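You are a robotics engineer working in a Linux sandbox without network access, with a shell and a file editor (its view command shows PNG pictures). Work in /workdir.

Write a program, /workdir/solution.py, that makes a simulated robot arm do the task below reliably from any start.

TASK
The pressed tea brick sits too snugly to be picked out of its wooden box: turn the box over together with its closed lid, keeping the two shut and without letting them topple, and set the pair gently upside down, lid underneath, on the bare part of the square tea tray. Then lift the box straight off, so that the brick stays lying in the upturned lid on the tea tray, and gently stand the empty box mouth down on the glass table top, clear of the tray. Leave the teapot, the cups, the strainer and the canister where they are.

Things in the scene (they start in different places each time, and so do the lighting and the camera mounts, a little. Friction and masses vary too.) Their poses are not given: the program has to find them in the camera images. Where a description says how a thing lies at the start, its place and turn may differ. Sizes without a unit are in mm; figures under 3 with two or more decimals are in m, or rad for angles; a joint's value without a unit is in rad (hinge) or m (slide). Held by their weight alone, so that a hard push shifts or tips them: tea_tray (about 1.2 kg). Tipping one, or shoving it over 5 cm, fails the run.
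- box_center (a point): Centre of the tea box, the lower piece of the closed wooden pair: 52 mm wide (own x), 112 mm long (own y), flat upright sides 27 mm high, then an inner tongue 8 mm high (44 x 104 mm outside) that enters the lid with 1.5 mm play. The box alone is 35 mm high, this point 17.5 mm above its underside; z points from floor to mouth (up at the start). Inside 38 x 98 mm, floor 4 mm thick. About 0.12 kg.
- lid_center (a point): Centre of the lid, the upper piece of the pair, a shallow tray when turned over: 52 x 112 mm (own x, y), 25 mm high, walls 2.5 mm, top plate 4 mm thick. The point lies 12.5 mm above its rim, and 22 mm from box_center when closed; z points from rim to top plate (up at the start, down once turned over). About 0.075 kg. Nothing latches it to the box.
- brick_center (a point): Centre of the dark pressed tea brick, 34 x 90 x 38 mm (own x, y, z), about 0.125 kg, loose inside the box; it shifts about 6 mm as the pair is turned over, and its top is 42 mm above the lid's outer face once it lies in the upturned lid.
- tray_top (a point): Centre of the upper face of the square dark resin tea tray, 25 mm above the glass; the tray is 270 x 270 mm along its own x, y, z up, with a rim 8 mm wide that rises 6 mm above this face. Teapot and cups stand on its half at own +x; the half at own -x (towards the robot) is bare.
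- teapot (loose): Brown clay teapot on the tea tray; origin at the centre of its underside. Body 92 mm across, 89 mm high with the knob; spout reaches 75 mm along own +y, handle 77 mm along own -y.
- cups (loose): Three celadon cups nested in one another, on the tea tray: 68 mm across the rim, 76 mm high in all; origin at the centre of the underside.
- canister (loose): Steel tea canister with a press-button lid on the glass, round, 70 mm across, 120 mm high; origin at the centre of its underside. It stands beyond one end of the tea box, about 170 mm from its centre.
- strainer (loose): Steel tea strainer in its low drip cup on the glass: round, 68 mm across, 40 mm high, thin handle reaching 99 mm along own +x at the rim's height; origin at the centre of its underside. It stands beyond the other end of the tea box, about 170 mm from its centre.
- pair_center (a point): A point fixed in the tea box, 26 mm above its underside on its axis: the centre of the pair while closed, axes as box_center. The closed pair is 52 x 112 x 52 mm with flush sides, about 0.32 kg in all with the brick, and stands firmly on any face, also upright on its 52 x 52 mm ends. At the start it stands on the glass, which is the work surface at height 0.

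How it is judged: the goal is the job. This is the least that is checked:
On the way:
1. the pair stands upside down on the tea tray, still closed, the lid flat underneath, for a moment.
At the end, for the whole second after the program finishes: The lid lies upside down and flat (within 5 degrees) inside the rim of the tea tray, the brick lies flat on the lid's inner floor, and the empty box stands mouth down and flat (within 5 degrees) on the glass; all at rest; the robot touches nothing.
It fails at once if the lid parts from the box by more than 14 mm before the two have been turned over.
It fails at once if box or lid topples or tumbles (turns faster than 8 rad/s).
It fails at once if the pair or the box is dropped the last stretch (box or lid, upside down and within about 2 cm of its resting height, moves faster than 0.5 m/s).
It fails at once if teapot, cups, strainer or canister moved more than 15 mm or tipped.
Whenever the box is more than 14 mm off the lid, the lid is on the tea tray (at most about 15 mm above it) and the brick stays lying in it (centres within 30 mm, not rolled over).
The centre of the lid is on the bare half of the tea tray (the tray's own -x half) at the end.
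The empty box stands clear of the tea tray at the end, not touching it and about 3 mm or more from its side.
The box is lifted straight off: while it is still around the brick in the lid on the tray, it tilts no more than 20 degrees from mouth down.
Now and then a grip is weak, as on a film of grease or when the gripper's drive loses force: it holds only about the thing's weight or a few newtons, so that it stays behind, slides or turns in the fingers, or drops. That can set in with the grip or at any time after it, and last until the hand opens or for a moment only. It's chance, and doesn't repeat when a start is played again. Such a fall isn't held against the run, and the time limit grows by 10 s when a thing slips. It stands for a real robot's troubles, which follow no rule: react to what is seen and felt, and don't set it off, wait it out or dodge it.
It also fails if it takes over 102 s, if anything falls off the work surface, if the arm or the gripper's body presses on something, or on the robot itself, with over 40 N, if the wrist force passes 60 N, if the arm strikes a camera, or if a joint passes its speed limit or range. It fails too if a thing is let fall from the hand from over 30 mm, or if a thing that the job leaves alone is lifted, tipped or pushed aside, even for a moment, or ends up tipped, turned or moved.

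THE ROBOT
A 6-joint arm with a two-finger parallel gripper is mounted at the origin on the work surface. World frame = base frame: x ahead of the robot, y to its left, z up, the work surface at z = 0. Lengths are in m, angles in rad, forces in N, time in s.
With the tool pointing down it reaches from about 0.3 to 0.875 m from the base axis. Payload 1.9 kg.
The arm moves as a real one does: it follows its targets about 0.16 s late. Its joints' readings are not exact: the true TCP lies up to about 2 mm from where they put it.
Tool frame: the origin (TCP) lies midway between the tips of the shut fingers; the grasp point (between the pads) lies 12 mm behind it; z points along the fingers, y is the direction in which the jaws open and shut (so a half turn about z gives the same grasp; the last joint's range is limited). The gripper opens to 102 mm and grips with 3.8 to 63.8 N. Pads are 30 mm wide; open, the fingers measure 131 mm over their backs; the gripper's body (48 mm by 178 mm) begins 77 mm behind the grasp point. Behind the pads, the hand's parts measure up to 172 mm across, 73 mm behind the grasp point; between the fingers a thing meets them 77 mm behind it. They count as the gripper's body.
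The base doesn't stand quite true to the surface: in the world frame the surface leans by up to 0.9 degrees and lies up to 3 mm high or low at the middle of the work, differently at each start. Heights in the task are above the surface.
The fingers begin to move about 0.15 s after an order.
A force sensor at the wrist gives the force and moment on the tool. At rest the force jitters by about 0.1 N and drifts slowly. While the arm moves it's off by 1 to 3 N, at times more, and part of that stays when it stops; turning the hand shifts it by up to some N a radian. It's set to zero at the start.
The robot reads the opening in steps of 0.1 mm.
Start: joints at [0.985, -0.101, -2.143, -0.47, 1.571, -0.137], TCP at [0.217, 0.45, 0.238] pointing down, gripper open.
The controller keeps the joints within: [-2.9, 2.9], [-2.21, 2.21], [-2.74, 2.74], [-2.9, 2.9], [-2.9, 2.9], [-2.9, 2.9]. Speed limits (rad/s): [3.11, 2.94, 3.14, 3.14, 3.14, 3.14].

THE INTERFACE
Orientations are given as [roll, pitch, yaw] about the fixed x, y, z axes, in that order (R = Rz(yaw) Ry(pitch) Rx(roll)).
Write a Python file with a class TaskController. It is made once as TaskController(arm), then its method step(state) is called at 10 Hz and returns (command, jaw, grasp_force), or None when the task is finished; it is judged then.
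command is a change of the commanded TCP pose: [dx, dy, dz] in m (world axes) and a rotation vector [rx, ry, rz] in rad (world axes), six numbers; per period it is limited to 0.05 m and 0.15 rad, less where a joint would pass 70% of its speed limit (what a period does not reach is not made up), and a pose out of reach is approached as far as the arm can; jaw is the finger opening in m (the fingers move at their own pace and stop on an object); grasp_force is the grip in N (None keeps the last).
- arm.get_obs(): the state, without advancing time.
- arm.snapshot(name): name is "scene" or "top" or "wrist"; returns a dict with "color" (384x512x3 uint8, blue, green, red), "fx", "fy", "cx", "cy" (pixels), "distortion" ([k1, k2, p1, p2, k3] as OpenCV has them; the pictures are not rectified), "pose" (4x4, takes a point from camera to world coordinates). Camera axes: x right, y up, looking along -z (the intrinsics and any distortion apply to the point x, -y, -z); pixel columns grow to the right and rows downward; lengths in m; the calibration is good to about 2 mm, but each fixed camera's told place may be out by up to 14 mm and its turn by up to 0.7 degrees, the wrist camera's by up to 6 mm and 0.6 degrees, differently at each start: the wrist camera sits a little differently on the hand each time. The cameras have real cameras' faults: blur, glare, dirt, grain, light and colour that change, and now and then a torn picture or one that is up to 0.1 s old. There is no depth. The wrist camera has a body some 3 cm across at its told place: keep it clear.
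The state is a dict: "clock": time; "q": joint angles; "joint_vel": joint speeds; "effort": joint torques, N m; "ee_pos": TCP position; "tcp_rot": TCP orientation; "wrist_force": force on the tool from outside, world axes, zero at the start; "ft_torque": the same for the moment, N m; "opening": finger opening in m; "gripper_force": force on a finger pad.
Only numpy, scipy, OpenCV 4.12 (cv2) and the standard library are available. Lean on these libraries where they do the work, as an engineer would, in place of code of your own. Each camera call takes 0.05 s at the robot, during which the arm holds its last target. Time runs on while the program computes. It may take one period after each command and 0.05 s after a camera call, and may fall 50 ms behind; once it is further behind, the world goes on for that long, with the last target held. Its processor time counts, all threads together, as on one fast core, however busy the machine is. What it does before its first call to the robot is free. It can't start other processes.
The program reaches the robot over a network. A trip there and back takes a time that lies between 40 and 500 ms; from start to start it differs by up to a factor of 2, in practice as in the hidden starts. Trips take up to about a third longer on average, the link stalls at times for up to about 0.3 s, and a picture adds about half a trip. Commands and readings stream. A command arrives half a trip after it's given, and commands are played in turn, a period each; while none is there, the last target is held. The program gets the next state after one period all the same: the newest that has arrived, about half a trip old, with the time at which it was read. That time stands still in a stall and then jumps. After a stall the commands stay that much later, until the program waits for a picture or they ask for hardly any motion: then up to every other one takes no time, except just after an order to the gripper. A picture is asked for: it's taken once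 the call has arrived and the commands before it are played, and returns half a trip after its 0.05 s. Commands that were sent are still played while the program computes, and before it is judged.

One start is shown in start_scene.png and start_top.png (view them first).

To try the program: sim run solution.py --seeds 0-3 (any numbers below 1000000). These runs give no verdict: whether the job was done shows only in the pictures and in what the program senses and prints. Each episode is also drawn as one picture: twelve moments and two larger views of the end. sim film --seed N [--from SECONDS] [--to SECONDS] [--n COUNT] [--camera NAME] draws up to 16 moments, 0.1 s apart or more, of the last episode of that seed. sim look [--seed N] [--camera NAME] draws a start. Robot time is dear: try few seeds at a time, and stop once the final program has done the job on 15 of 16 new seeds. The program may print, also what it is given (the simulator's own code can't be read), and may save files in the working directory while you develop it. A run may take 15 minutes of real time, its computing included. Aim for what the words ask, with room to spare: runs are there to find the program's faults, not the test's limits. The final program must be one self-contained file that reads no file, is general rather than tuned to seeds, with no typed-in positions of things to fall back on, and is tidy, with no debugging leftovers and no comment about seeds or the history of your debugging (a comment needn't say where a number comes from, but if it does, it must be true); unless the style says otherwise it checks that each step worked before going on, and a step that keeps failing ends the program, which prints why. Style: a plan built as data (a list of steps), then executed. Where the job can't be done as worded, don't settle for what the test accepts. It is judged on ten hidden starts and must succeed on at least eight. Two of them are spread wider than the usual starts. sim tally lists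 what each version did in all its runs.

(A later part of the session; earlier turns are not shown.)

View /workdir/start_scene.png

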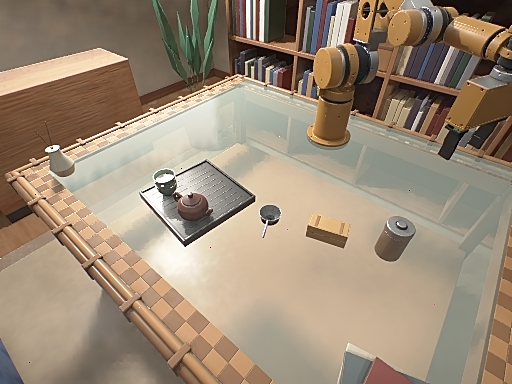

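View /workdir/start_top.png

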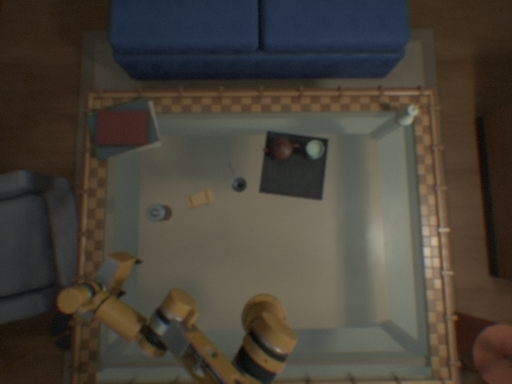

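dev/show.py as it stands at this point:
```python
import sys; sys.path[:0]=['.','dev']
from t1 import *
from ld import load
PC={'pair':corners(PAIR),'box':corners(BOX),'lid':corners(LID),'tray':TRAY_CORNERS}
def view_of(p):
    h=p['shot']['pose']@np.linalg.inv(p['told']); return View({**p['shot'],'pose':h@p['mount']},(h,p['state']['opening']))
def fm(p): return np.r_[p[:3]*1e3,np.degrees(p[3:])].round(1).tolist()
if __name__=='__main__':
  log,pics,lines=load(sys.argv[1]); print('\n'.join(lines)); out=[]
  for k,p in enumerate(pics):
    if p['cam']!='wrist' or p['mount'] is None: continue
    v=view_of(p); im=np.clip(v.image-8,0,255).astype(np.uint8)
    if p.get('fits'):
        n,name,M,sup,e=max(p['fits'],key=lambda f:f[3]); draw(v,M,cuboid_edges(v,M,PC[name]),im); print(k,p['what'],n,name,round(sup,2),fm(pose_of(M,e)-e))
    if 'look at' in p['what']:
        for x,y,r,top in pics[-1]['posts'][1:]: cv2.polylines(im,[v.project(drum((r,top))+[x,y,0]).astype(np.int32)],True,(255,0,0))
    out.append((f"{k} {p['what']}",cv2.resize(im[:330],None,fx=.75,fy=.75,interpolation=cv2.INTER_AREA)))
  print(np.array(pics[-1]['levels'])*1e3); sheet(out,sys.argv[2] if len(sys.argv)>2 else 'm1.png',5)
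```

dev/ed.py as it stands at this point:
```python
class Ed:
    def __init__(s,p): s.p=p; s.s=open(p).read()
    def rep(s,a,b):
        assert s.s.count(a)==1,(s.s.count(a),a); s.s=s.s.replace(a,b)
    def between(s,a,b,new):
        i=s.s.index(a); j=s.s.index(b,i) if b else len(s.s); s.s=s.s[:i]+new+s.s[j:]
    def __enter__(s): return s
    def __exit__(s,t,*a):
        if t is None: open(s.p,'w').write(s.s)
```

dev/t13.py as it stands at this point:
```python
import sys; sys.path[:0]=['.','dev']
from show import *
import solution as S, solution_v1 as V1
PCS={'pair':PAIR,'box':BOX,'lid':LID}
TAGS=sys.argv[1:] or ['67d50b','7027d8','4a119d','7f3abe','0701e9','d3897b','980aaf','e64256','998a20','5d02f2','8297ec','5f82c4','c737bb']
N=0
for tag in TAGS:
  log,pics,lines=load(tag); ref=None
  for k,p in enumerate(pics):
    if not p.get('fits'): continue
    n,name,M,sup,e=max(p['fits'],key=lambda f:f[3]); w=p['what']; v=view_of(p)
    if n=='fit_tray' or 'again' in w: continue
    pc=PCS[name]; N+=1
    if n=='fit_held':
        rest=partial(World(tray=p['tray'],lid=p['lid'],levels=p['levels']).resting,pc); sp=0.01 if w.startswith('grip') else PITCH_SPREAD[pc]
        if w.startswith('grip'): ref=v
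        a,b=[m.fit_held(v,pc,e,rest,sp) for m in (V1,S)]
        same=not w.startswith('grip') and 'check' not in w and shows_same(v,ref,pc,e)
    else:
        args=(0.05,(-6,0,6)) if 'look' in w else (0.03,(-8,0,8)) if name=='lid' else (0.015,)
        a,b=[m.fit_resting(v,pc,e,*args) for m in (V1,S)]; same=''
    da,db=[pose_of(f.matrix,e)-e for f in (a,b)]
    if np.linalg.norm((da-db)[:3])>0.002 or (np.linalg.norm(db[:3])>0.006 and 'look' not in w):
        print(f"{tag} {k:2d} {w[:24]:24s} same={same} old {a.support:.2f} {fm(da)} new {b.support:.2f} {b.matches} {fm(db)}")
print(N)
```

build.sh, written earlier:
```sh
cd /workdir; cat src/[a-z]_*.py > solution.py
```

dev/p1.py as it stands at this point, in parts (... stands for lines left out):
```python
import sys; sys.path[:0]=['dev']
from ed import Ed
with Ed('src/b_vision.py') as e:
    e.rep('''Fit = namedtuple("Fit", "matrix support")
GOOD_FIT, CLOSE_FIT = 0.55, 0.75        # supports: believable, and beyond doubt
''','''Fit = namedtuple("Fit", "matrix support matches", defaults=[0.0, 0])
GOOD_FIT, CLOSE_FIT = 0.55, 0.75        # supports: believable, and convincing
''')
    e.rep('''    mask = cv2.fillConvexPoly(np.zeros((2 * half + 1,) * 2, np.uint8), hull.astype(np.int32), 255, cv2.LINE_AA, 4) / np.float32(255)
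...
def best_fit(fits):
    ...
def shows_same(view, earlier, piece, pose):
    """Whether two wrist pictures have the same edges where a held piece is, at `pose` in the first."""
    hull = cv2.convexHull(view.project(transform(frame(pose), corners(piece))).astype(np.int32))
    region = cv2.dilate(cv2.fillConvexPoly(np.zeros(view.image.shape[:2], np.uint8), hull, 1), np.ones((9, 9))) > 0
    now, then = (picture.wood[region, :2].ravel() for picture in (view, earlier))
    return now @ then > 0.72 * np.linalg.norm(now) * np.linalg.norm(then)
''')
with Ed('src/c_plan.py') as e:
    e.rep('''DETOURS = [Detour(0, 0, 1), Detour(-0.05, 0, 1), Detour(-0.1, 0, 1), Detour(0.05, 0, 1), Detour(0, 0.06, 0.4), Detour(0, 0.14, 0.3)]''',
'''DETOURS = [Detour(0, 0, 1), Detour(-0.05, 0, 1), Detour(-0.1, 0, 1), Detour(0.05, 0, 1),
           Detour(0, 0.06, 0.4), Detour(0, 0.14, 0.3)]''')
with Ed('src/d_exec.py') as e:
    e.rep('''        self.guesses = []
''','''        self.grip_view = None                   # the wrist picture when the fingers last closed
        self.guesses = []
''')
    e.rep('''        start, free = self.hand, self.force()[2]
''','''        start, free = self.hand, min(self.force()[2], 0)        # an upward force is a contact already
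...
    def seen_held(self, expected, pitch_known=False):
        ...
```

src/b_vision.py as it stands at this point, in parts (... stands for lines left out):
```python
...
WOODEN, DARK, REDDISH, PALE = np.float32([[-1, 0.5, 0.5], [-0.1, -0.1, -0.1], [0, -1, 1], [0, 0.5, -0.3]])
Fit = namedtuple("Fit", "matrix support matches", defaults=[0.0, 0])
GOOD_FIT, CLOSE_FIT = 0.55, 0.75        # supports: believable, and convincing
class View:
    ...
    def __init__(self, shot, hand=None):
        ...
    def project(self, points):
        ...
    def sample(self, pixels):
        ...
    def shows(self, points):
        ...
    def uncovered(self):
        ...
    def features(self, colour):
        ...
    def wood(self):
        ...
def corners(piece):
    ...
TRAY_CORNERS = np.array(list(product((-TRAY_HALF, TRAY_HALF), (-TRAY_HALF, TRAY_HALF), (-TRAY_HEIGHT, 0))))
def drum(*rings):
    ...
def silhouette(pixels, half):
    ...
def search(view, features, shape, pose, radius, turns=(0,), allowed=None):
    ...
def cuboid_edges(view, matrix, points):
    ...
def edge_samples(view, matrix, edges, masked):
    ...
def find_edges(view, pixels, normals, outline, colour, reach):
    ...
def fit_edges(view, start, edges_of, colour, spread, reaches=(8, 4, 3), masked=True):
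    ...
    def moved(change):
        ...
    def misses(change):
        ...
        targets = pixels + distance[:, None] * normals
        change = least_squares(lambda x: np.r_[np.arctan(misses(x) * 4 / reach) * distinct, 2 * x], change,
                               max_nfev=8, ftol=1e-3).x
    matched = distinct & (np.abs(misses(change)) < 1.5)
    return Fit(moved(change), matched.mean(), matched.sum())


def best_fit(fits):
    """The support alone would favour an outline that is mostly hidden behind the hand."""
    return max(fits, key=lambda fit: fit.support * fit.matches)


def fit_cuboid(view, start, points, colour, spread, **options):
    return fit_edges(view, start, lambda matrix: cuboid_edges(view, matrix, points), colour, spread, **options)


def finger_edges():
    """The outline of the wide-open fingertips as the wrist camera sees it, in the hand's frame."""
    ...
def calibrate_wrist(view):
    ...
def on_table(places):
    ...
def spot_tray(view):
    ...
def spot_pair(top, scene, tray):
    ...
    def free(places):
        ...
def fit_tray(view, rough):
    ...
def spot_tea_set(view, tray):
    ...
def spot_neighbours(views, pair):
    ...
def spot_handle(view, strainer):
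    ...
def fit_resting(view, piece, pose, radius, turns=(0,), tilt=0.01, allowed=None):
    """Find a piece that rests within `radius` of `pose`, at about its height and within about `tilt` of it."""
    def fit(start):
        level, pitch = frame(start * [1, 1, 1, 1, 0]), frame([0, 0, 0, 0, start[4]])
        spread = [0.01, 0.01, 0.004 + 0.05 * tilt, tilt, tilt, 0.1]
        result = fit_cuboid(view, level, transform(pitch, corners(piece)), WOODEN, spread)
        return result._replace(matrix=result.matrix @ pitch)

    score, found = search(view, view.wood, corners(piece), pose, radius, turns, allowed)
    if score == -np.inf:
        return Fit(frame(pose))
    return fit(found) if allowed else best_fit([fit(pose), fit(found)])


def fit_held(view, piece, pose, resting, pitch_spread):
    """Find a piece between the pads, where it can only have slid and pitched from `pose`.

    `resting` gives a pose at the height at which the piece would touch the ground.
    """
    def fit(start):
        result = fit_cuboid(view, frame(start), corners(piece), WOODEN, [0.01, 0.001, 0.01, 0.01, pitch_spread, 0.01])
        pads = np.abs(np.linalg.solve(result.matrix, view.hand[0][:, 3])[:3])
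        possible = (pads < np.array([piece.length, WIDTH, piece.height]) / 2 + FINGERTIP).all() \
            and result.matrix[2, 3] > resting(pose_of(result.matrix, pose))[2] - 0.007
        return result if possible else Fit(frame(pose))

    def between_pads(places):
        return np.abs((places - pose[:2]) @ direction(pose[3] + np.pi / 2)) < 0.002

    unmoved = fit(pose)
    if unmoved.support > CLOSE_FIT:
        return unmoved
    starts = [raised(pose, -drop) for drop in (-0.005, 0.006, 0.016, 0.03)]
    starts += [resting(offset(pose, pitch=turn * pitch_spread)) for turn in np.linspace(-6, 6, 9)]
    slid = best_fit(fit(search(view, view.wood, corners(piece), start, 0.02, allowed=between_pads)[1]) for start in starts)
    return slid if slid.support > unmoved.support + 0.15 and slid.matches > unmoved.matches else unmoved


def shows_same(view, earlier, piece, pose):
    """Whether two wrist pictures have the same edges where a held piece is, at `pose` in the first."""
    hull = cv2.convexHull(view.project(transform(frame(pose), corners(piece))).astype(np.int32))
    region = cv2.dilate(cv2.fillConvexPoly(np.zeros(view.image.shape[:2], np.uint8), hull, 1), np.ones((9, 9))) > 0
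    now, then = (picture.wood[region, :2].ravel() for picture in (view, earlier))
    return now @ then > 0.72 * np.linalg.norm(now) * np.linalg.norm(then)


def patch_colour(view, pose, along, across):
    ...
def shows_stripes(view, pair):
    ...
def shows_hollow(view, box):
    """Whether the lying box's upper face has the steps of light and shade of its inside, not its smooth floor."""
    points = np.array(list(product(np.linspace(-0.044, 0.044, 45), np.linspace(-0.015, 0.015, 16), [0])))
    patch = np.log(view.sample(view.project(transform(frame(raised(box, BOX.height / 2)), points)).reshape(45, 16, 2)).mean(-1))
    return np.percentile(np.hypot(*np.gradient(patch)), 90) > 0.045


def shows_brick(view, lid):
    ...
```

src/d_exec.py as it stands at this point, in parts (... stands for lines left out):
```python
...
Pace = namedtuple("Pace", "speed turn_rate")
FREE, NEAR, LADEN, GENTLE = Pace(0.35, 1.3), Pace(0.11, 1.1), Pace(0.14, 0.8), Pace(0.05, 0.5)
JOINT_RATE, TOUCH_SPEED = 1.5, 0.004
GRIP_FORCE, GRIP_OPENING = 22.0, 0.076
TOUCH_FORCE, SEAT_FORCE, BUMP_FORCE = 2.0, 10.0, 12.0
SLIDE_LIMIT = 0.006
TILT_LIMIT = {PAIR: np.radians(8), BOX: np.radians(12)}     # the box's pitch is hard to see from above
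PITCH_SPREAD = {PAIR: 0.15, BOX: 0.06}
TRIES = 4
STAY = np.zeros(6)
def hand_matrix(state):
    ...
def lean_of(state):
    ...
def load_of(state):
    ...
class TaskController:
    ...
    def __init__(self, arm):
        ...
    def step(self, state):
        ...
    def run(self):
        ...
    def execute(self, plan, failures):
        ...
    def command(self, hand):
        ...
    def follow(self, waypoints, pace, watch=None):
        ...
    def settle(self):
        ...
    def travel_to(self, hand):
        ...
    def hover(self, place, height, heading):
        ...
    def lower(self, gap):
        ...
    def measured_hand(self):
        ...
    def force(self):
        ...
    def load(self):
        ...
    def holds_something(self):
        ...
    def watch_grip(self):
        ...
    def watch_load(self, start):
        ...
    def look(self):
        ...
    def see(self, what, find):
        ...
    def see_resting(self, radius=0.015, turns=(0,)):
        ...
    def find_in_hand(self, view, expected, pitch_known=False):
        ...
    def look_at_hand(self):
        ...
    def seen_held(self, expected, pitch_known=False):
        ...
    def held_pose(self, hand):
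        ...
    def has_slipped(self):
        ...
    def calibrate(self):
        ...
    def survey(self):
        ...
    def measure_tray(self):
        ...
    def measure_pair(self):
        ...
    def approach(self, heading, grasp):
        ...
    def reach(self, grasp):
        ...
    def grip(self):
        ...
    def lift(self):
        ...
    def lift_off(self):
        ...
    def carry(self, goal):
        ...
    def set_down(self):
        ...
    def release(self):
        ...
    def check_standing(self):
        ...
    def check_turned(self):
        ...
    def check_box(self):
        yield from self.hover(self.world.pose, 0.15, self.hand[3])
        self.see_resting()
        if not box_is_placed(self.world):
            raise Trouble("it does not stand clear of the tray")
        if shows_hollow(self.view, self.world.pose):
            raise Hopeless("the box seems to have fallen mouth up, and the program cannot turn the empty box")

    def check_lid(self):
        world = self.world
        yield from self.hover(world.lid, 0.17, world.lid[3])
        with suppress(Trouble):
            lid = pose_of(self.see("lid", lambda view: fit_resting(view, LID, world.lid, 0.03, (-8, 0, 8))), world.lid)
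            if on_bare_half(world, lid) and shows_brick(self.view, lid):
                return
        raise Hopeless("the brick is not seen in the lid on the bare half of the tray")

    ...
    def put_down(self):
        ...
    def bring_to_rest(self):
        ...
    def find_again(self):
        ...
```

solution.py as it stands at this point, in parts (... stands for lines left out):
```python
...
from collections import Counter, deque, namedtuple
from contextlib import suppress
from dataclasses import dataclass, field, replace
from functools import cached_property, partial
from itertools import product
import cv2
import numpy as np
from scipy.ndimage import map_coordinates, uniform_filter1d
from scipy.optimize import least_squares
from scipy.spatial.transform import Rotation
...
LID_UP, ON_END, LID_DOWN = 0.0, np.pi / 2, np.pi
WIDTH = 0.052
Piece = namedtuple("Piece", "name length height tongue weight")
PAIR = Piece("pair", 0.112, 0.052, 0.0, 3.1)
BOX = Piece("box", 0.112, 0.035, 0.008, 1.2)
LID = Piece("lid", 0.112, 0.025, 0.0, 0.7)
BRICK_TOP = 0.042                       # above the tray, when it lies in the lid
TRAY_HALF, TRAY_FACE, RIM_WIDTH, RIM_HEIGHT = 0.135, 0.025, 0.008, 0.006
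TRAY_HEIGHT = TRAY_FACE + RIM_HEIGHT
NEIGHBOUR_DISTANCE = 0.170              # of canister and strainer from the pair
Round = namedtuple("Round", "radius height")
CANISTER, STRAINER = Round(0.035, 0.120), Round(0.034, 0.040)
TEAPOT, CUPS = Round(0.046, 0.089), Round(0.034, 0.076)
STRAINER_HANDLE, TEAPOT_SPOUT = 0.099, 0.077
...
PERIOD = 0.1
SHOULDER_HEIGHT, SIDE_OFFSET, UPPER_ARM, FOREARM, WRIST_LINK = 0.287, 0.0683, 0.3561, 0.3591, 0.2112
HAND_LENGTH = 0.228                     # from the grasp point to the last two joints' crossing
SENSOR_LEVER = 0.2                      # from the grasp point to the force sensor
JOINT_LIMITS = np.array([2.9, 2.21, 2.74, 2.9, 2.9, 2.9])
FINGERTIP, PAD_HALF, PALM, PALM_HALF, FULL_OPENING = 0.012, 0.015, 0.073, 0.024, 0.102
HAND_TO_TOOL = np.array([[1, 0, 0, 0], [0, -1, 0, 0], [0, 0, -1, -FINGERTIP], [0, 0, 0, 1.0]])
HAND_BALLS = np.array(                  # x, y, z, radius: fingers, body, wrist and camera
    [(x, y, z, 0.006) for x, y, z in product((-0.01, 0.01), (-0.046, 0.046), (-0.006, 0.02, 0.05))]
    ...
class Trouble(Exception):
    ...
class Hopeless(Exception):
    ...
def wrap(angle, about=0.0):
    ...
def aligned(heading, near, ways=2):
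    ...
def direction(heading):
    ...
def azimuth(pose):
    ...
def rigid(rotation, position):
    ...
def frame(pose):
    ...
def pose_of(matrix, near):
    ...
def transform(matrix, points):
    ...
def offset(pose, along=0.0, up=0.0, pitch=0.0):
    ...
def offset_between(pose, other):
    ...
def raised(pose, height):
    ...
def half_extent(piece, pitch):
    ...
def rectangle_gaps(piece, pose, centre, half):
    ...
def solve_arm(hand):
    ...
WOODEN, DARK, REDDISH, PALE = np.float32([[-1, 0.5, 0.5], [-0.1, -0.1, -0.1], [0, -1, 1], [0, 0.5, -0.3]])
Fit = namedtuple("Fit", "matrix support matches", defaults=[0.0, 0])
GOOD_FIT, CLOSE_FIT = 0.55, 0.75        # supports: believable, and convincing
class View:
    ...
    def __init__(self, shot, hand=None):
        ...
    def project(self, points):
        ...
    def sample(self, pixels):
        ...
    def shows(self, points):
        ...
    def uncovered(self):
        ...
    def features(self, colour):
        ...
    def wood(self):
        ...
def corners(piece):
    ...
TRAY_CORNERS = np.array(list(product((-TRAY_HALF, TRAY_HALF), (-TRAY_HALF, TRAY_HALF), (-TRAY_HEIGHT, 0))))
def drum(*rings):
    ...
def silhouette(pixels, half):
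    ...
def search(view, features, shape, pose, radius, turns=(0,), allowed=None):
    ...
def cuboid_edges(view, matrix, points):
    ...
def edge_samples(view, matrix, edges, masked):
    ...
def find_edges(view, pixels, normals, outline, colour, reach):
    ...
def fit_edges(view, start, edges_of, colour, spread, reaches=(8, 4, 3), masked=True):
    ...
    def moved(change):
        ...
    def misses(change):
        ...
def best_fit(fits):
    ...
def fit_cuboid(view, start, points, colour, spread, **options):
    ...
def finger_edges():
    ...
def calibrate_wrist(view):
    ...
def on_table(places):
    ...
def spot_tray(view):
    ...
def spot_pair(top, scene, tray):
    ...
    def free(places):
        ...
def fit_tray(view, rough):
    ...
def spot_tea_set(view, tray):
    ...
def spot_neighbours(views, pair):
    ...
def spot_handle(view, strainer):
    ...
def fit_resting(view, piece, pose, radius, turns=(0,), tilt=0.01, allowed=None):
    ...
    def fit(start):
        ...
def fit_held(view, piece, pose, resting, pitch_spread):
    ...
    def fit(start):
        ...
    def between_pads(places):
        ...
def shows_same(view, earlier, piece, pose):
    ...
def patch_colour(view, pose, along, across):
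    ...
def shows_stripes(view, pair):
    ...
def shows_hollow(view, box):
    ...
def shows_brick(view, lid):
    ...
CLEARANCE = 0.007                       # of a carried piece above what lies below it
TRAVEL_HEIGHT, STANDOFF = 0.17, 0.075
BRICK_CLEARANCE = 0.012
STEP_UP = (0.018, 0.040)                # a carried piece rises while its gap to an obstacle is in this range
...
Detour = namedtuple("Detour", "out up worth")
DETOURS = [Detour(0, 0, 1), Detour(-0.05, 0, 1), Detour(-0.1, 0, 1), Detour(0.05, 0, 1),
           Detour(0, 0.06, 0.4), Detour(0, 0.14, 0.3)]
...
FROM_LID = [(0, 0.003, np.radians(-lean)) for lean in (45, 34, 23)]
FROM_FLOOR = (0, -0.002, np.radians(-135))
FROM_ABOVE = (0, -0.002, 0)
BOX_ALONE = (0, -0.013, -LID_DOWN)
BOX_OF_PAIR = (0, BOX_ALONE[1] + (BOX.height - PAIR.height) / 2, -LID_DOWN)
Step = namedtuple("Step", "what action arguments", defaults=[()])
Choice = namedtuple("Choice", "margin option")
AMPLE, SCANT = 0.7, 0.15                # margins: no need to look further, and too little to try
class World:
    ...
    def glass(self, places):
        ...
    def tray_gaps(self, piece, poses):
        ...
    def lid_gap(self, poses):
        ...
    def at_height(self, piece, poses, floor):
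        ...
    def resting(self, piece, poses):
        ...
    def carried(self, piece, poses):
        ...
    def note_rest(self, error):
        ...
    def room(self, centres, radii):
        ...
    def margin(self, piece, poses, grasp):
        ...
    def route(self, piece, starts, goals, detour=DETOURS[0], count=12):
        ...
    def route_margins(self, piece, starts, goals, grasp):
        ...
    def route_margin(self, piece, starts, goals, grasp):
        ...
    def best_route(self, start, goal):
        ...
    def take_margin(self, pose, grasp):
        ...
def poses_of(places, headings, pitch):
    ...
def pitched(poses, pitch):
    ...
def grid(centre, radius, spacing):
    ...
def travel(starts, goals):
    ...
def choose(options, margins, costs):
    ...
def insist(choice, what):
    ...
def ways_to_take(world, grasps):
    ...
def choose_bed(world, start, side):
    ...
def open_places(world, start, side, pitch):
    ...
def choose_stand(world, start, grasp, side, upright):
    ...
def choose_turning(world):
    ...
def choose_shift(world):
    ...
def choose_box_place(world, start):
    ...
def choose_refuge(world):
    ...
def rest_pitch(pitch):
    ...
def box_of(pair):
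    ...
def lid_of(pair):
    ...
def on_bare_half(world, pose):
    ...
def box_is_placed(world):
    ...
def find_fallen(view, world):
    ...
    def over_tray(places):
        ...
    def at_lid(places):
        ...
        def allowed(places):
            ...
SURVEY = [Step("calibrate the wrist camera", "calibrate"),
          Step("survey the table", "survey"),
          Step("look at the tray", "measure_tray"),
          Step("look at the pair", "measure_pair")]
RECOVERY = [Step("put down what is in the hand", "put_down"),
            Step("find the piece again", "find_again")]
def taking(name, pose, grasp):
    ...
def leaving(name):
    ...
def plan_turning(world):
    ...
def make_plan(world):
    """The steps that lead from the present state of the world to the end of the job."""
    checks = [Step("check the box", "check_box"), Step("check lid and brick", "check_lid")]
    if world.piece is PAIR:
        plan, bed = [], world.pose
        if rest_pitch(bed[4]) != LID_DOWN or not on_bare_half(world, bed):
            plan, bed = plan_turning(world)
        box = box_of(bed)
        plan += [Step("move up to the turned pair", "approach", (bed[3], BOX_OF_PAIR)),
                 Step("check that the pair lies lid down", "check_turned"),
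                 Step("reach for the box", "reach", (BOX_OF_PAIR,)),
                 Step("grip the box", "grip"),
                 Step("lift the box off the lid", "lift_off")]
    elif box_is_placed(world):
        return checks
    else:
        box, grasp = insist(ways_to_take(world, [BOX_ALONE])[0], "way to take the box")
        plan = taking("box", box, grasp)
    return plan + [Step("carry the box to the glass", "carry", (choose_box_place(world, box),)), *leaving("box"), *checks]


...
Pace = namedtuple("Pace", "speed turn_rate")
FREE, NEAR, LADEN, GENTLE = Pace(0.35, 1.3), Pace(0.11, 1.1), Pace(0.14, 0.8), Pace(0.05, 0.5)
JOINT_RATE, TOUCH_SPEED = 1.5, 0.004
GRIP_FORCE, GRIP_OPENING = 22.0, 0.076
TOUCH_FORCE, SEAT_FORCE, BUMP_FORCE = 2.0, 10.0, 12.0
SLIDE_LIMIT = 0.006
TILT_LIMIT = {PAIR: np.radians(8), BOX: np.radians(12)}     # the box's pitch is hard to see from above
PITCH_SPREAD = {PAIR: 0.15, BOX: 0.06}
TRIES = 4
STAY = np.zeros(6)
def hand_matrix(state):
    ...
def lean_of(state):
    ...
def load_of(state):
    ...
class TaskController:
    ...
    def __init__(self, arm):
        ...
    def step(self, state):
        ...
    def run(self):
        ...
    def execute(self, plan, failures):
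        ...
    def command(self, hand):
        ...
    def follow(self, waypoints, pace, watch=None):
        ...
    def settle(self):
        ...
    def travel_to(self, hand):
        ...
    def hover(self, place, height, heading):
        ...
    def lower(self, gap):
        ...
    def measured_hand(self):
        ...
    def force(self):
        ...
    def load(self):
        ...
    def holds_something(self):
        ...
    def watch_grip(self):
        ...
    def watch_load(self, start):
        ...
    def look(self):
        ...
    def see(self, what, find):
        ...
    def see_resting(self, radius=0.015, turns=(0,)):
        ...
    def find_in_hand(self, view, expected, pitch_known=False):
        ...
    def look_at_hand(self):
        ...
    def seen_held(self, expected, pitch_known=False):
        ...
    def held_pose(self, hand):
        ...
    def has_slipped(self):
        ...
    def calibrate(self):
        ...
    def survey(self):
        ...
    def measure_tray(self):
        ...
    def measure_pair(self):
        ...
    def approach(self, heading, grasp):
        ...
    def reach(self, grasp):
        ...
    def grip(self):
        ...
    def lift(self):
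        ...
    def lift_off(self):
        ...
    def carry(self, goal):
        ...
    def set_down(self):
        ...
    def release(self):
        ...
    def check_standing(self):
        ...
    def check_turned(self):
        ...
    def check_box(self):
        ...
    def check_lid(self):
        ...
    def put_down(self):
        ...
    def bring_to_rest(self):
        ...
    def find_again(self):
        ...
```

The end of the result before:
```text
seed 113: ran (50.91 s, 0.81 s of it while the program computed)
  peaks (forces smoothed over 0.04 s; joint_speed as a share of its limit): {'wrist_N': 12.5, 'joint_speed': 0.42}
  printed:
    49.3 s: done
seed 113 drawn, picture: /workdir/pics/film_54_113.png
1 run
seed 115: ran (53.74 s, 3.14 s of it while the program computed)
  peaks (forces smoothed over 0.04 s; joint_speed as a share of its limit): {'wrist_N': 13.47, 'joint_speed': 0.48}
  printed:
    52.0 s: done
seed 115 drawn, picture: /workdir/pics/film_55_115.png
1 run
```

```bash
cd /workdir && md5sum solution.py && sim run solution.py --seeds 200-203
```

```text
56a47474d28ee46f88dc25cb32248f06  solution.py
seed 200: ran (51.14 s, 0.78 s of it while the program computed)
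  peaks (forces smoothed over 0.04 s; joint_speed as a share of its limit): {'wrist_N': 11.18, 'joint_speed': 0.47}
  printed:
    49.5 s: done
seed 201: ran (51.18 s, 0.78 s of it while the program computed)
  peaks (forces smoothed over 0.04 s; joint_speed as a share of its limit): {'wrist_N': 11.22, 'joint_speed': 0.47}
  printed:
    49.5 s: stopped, because the box seems to have fallen mouth up, and the program cannot turn the empty box
seed 202: ran (56.99 s, 1.12 s of it while the program computed)
  peaks (forces smoothed over 0.04 s; joint_speed as a share of its limit): {'wrist_N': 9.11, 'joint_speed': 0.48}
  printed:
    21.8 s: could not lift the upright pair: the grip has gone weak
    55.4 s: done
seed 203: ran (49.07 s, 0.73 s of it while the program computed)
  peaks (forces smoothed over 0.04 s; joint_speed as a share of its limit): {'wrist_N': 5.61, 'joint_speed': 0.48}
  printed:
    47.6 s: done
seed 200 drawn, picture: /workdir/pics/film_59_200.png
seed 201 drawn, picture: /workdir/pics/film_59_201.png
seed 202 drawn, picture: /workdir/pics/film_59_202.png
seed 203 drawn, picture: /workdir/pics/film_59_203.png
4 run
```

View /workdir/pics/film_59_201.png

```bash
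cd /workdir && cat > dev/ends.py <<'E'
import sys,glob,cv2,numpy as np,os
rows=[]
for s in sys.argv[1:]:
    f=max(glob.glob(f'pics/film_*_{s}.png'),key=os.path.getmtime); im=cv2.imread(f)
    row=np.hstack([np.vstack([im[:225,:300],im[450:675,900:]]),im[675:]]); cv2.putText(row,s,(5,50),0,1,(0,0,255),2); rows.append(row)
cv2.imwrite('m1.png',np.vstack(rows))
E
python3 dev/ends.py 200 202 203
```

View /workdir/m1.png

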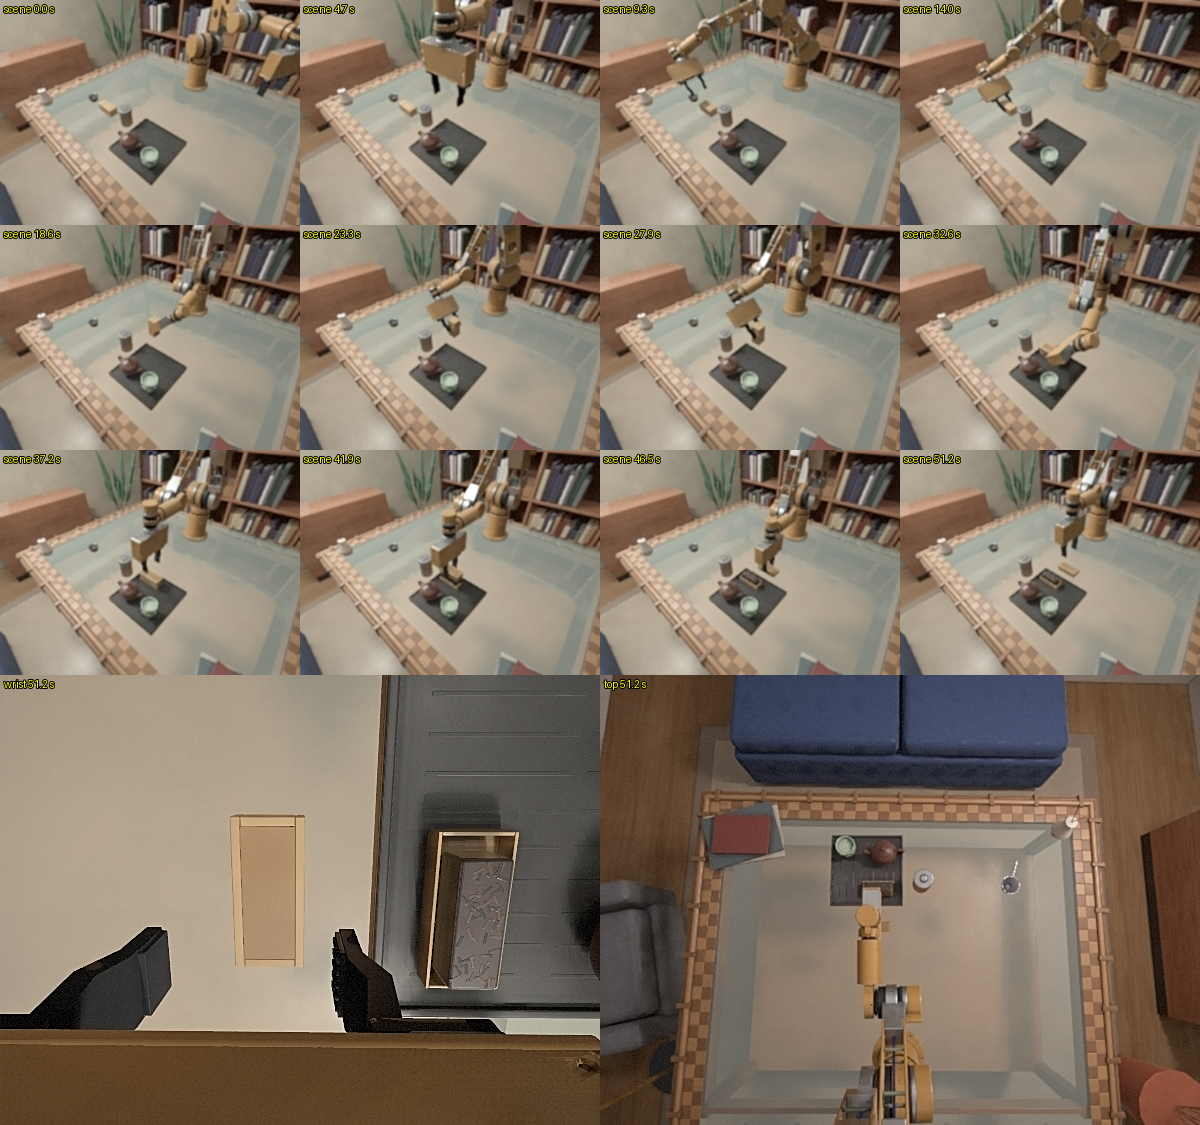

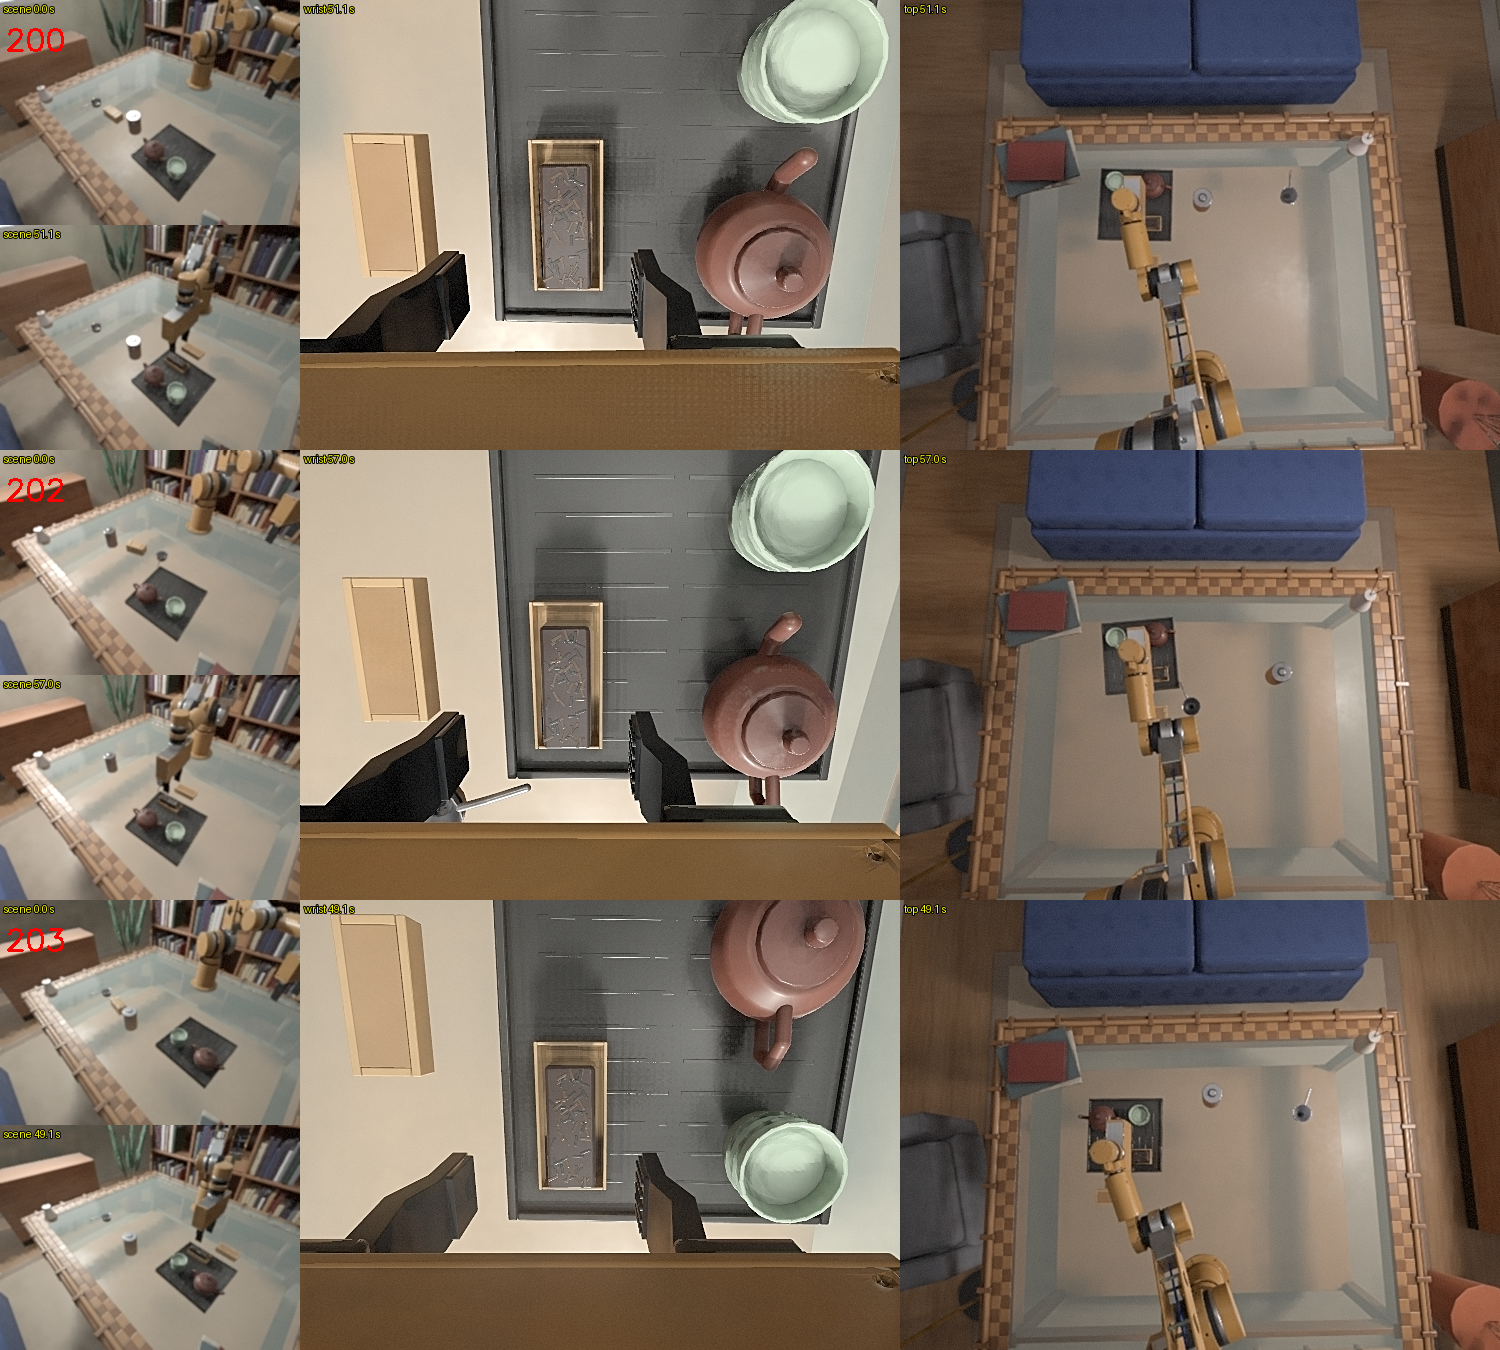

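```bash
cd /workdir && sim run dev/wrap.py --seeds 201
```

```text
seed 201: ran (62.74 s, 1.17 s of it while the program computed)
  peaks (forces smoothed over 0.04 s; joint_speed as a share of its limit): {'wrist_N': 10.96, 'joint_speed': 0.47}
  printed:
    tag d73c19
    13.0 s: could not lift the pair: the grip has gone weak
    61.1 s: done
seed 201 drawn, picture: /workdir/pics/film_60_201.png
1 run
```

```bash
cd /workdir && python3 dev/show.py d73c19 | grep fit_ | tail -8; cat > dev/t14.py <<'E'
import sys; sys.path[:0]=['.','dev']
from show import *
def hol(view,box,w=0.015,l=0.044):
    points = np.array(list(product(np.linspace(-l, l, 45), np.linspace(-w, w, 16), [0])))
    patch = np.log(view.sample(view.project(transform(frame(raised(box, BOX.height / 2)), points)).reshape(45, 16, 2)).mean(-1))
    return np.percentile(np.hypot(*np.gradient(patch)), 90)
out=[]
for tag in ['d73c19','67d50b','7027d8','4a119d','7f3abe','0701e9','d3897b','980aaf','e64256','998a20','8297ec','5f82c4','c737bb']:
  log,pics,lines=load(tag)
  for k,p in enumerate(pics):
    if p['what']!='check the box': continue
    v=view_of(p); e=p['pose']; f=fit_resting(v,BOX,e,0.015); b=pitched(pose_of(f.matrix,e),LID_DOWN)
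    print(tag,k,round(f.support,2),fm(b-e),round(hol(v,b),3),round(hol(v,b,.011,.04),3))
    im=np.clip(v.image-8,0,255).astype(np.uint8); a=im.copy(); draw(v,f.matrix,cuboid_edges(v,f.matrix,corners(BOX)),im)
    out.append((tag,cv2.resize(np.hstack([a[100:270,170:290],im[100:270,170:290]]),None,fx=1.6,fy=1.6)))
sheet(out,'m1.png',4)
E
python3 dev/t14.py
```

View /workdir/m1.png

```text
13 check that the pair stands fit_held pair 1.0 [-0.6, 0.6, -0.7, 0.1, 0.6]
14 grip the upright pair fit_held pair 0.94 [-0.0, 0.1, -3.3, 0.3, -0.5]
17 turn the pair lid down fit_held pair 0.94 [0.0, -1.3, 1.2, 0.1, 0.6]
18 set down the turned pair fit_held pair 0.94 [0.0, -1.3, 1.0, 0.1, 0.5]
19 move up to the turned pair fit_resting pair 0.99 [0.6, -6.7, -1.8, 0.1, -0.0]
20 grip the box fit_held pair 0.92 [-0.2, 0.1, -0.1, -0.1, -0.1]
24 check the box fit_resting box 0.85 [-1.7, 3.5, -4.2, -0.3, 0.1]
25 check lid and brick fit_resting lid 0.95 [-0.2, 2.9, 1.1, -0.3, -0.0]
d73c19 24 0.85 [-1.7, 3.5, -4.2, -0.3, 0.0] 0.008 0.007
67d50b 23 0.84 [0.2, -1.0, -1.9, -0.2, -3.4] 0.025 0.023
7027d8 25 0.99 [0.8, -0.6, -3.3, 0.4, 0.0] 0.009 0.008
4a119d 26 0.99 [-2.0, -2.3, -5.7, 0.4, 0.0] 0.01 0.009
7f3abe 28 0.9 [2.4, 2.8, -3.6, -0.2, 0.0] 0.007 0.006
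0701e9 35 0.76 [-1.8, 2.6, -0.6, 0.4, 0.0] 0.012 0.01
d3897b 27 0.9 [-0.3, 0.1, 1.7, 1.1, 0.0] 0.015 0.014
980aaf 22 0.99 [0.2, 1.2, -2.9, 0.2, 0.0] 0.008 0.007
e64256 19 0.88 [1.2, 0.3, -5.3, -0.6, 0.0] 0.074 0.057
998a20 26 0.99 [-0.6, 0.0, -3.0, 0.3, 0.0] 0.01 0.008
8297ec 28 0.85 [-0.8, 1.0, -3.0, -0.2, 0.0] 0.006 0.006
5f82c4 39 0.91 [-0.7, -0.9, -0.1, -0.5, 0.0] 0.01 0.008
c737bb 24 1.0 [-0.3, -1.0, 0.1, 0.2, 0.0] 0.006 0.004
```

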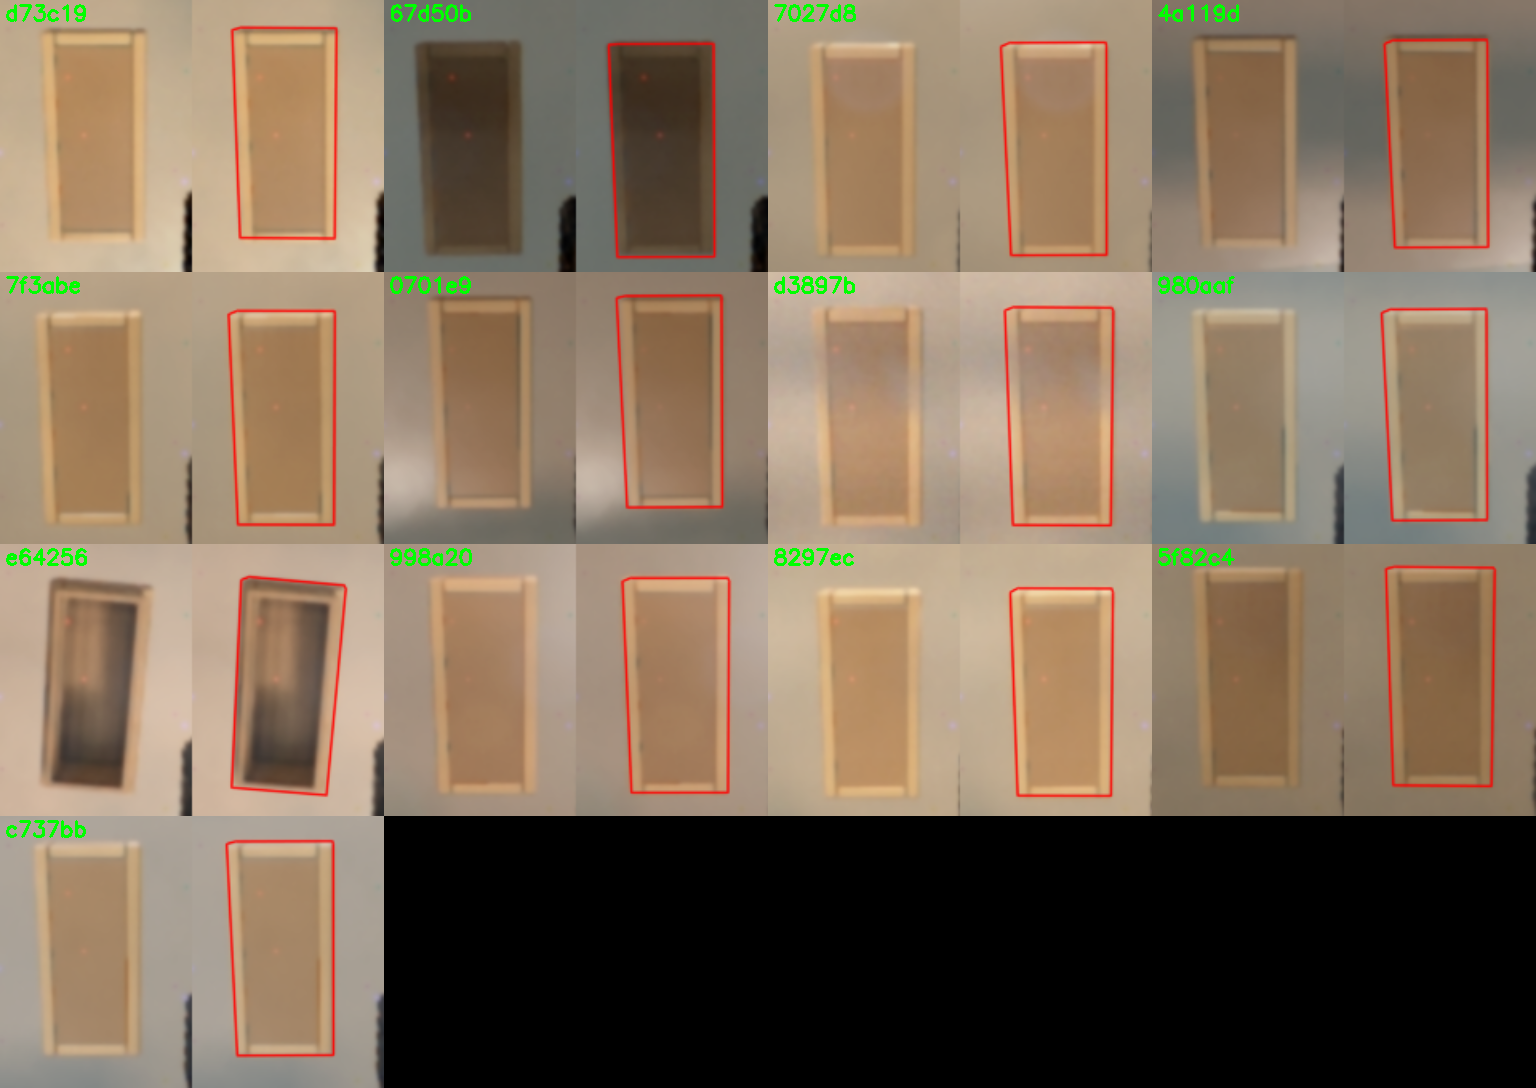

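```bash
cd /workdir && cat > dev/t15.py <<'E'
import sys; sys.path[:0]=['.','dev']
from show import *
import solution_v1 as V1
def hol(view,box,w=0.015,l=0.044):
    points = np.array(list(product(np.linspace(-l, l, 45), np.linspace(-w, w, 16), [0])))
    patch = np.log(view.sample(view.project(transform(frame(raised(box, BOX.height / 2)), points)).reshape(45, 16, 2)).mean(-1))
    return np.percentile(np.hypot(*np.gradient(patch)), 90)
rng=np.random.default_rng(0); PCS={'pair':PAIR,'box':BOX,'lid':LID}
for tag in ['d73c19','67d50b','7027d8','4a119d','7f3abe','0701e9','d3897b','980aaf','e64256','998a20','8297ec','5f82c4','c737bb']:
  log,pics,lines=load(tag)
  for k,p in enumerate(pics):
    if not (p['what']=='check the box' or p['what'].startswith('move up')): continue
    v=view_of(p); e=p['pose']; pc=PCS[p['piece']]; f=fit_resting(v,pc,e,0.015); t=pose_of(f.matrix,e); R=[]
    for i in range(12):
        s=e+rng.normal(size=5)*[.003,.003,.0015,.015,0]
        g,h=fit_resting(v,pc,s,0.015),V1.fit_resting(v,pc,s,0.015); b=pitched(pose_of(g.matrix,e),e[4])
        R.append([np.linalg.norm((b-t)[:2])*1e3,np.linalg.norm((pose_of(h.matrix,e)-t)[:2])*1e3,hol(v,b)*100,hol(v,b,.011,.04)*100])
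    R=np.max(R,0); print(tag,k,p['what'][:26].ljust(26),'worst xy new/old',R[:2],R[2:] if 'check' in p['what'] else '')
E
python3 dev/t15.py
```

```text
d73c19 5 move up to the pair        worst xy new/old [0.08 0.1 ] 
d73c19 9 move up to the pair        worst xy new/old [0.08 0.07] 
d73c19 19 move up to the turned pair worst xy new/old [0.16 0.1 ] 
d73c19 24 check the box              worst xy new/old [0.07 0.08] [0.78 0.69]
67d50b 5 move up to the pair        worst xy new/old [0.62 0.12] 
67d50b 16 move up to the box         worst xy new/old [0.08 0.06] 
67d50b 23 check the box              worst xy new/old [0.07 0.06] [2.5  2.25]
7027d8 5 move up to the pair        worst xy new/old [0.06 0.07] 
7027d8 13 move up to the pair        worst xy new/old [0.15 0.15] 
7027d8 19 move up to the turned pair worst xy new/old [0.04 0.05] 
7027d8 25 check the box              worst xy new/old [0.57 0.1 ] [0.96 0.83]
4a119d 5 move up to the pair        worst xy new/old [0.1 0.1] 
4a119d 11 move up to the pair        worst xy new/old [9.6  0.17] 
4a119d 21 move up to the turned pair worst xy new/old [3.6 3.6] 
4a119d 26 check the box              worst xy new/old [0.05 0.05] [1.03 0.92]
7f3abe 5 move up to the pair        worst xy new/old [2.64 2.61] 
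7f3abe 13 move up to the pair        worst xy new/old [0.14 0.1 ] 
7f3abe 19 move up to the turned pair worst xy new/old [0.05 0.04] 
7f3abe 23 move up to the box         worst xy new/old [6.15 0.03] 
7f3abe 28 check the box              worst xy new/old [3.86 3.86] [0.86 0.61]
0701e9 5 move up to the pair        worst xy new/old [0.22 0.29] 
0701e9 14 move up to the pair        worst xy new/old [0.27 0.27] 
0701e9 18 move up to the pair        worst xy new/old [0.2  0.09] 
0701e9 24 move up to the pair        worst xy new/old [0.18 0.14] 
0701e9 30 move up to the turned pair worst xy new/old [0.07 0.08] 
0701e9 35 check the box              worst xy new/old [0.13 0.13] [1.17 1.05]
d3897b 5 move up to the pair        worst xy new/old [0.19 0.11] 
d3897b 16 move up to the turned pair worst xy new/old [0.04 0.04] 
d3897b 27 check the box              worst xy new/old [0.87 0.14] [1.49 1.37]
980aaf 5 move up to the pair        worst xy new/old [0.05 0.08] 
980aaf 17 move up to the turned pair worst xy new/old [0.05 0.04] 
980aaf 22 check the box              worst xy new/old [0.18 0.16] [0.83 0.67]
e64256 5 move up to the pair        worst xy new/old [0.05 0.05] 
e64256 15 move up to the turned pair worst xy new/old [0.11 0.1 ] 
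e64256 19 check the box              worst xy new/old [0.05 0.04] [7.41 5.71]
998a20 5 move up to the pair        worst xy new/old [0.05 0.06] 
998a20 9 move up to the pair        worst xy new/old [0.19 0.16] 
998a20 20 move up to the turned pair worst xy new/old [0.04 0.03] 
998a20 26 check the box              worst xy new/old [0.05 0.06] [0.97 0.78]
8297ec 5 move up to the pair        worst xy new/old [0.07 0.07] 
8297ec 15 move up to the turned pair worst xy new/old [0.03 0.02] 
8297ec 23 move up to the box         worst xy new/old [1.65 1.36] 
8297ec 28 check the box              worst xy new/old [4.13 4.13] [0.64 0.58]
5f82c4 5 move up to the pair        worst xy new/old [0.22 0.26] 
5f82c4 18 move up to the pair        worst xy new/old [0.06 0.06] 
5f82c4 27 move up to the pair        worst xy new/old [0.07 0.07] 
5f82c4 34 move up to the turned pair worst xy new/old [0.03 0.04] 
5f82c4 39 check the box              worst xy new/old [3.42 3.38] [1.04 0.86]
c737bb 5 move up to the pair        worst xy new/old [ 2.99 15.92] 
c737bb 11 move up to the pair        worst xy new/old [0.19 0.17] 
c737bb 19 move up to the turned pair worst xy new/old [0.05 0.06] 
c737bb 24 check the box              worst xy new/old [0.1  0.13] [0.58 0.43]
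```

```bash
cd /workdir && cat > dev/p2.py <<'E'
import sys; sys.path[:0]=['dev']
from ed import Ed
with Ed('src/b_vision.py') as e:
    e.between('def best_fit(','def fit_cuboid','''def unless_beaten(fit, rival):
    """The first fit, or a clearly better rival. Support alone would favour an outline that is mostly hidden."""
    return rival if rival.support > fit.support + 0.13 and rival.matches > fit.matches else fit


''')
    e.rep("else best_fit([fit(pose), fit(found)])","else unless_beaten(fit(found), fit(pose))")
    e.between('    slid = best_fit(','def shows_same','''    slid = [fit(search(view, view.wood, corners(piece), start, 0.02, allowed=between_pads)[1]) for start in starts]
    return unless_beaten(unmoved, max(slid, key=lambda result: result.support * result.matches))


''')
    e.rep("np.linspace(-0.044, 0.044, 45), np.linspace(-0.015, 0.015, 16)","np.linspace(-0.04, 0.04, 45), np.linspace(-0.011, 0.011, 16)")
    e.rep("90) > 0.045","90) > 0.04")
with Ed('src/d_exec.py') as e:
    e.rep("if shows_hollow(self.view, self.world.pose):","if shows_hollow(self.view, self.world.pose) and shows_hollow(self.look(), self.world.pose):")
    e.rep("if on_bare_half(world, lid) and shows_brick(self.view, lid):","if on_bare_half(world, lid) and (shows_brick(self.view, lid) or shows_brick(self.look(), lid)):")
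E
python3 dev/p2.py && sh dev/build.sh && python3 dev/t15.py | awk '{print}' | grep -v "\[0\.[0-9 ]* 0\.[0-9 ]*\]"; python3 dev/t13.py | grep -v "put down\|5d02f2"
```

```text
4a119d 21 move up to the turned pair worst xy new/old [3.47 3.47] 
7f3abe 5 move up to the pair        worst xy new/old [2.5 2.5] 
8297ec 23 move up to the box         worst xy new/old [1.45 1.45] 
5f82c4 39 check the box              worst xy new/old [3.38 3.38] [1.04 0.86]
c737bb 5 move up to the pair        worst xy new/old [15.92 15.92] 
4a119d 16 grip the upright pair    same=False old 0.91 [-0.5, -1.8, -7.1, -0.4, -0.2] new 0.91 99 [-0.5, -1.8, -7.1, -0.4, -0.2]
4a119d 21 move up to the turned pa same= old 0.92 [-1.7, -5.2, -2.7, 1.5, -0.0] new 0.92 77 [-1.7, -5.2, -2.7, 1.5, -0.0]
4a119d 26 check the box            same= old 0.99 [-2.0, -2.3, -5.7, 0.4, 0.0] new 0.99 72 [-2.0, -2.3, -5.7, 0.4, 0.0]
7f3abe  6 grip the pair            same=False old 0.78 [-0.3, -5.8, -2.9, 0.2, 0.0] new 0.78 49 [-0.3, -5.8, -2.9, 0.2, 0.0]
7f3abe 28 check the box            same= old 0.78 [2.6, 6.4, -2.7, -0.2, -0.0] new 0.78 60 [2.6, 6.4, -2.7, -0.2, -0.0]
0701e9 20 carry the pair over the  same=False old 0.87 [0.1, 11.9, -39.2, -0.6, -3.9] new 0.78 65 [-0.0, 11.9, -38.7, -0.3, -4.6]
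0701e9 21 carry the pair over the  same=False old 0.82 [0.2, 12.8, -39.0, -0.5, -5.4] new 0.82 68 [0.2, 12.8, -39.0, -0.5, -5.4]
0701e9 36 check lid and brick      same= old 1.00 [-2.5, -2.7, -9.7, 0.1, 0.0] new 1.00 70 [-2.5, -2.7, -9.7, 0.1, 0.0]
8297ec 28 check the box            same= old 0.85 [0.2, 4.9, -8.0, -0.7, -0.1] new 0.85 60 [0.2, 4.9, -8.0, -0.7, -0.1]
5f82c4 11 carry the pair over the  same=True old 0.94 [6.0, 14.6, -12.6, 0.0, 0.5] new 0.73 80 [0.6, 0.2, -0.0, -0.0, 0.9]
5f82c4 12 carry the pair over the  same=True old 0.91 [6.1, 14.8, -12.6, 0.1, 0.9] new 0.73 80 [0.7, 0.4, -0.0, -0.1, 1.0]
5f82c4 20 carry the pair over the  same=True old 0.91 [5.7, 14.9, -12.4, -0.2, 0.1] new 0.72 79 [0.8, 0.6, 0.3, -0.0, 0.7]
5f82c4 21 carry the pair over the  same=True old 0.92 [5.8, 15.2, -12.3, -0.1, 0.5] new 0.71 78 [0.8, 0.8, 0.3, -0.0, 0.8]
5f82c4 29 carry the pair over the  same=True old 0.91 [5.5, 14.5, -13.0, -0.2, -0.1] new 0.75 82 [0.7, 0.2, -0.2, 0.0, 0.5]
c737bb  5 move up to the pair      same= old 0.80 [0.9, 15.1, -2.2, 0.0, -0.0] new 0.99 68 [-1.0, -0.7, -2.0, -0.0, -0.0]
c737bb  6 grip the pair            same=False old 0.99 [-1.6, -14.3, 0.1, -0.4, 1.9] new 0.99 67 [-1.6, -14.3, 0.1, -0.4, 1.9]
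299
```

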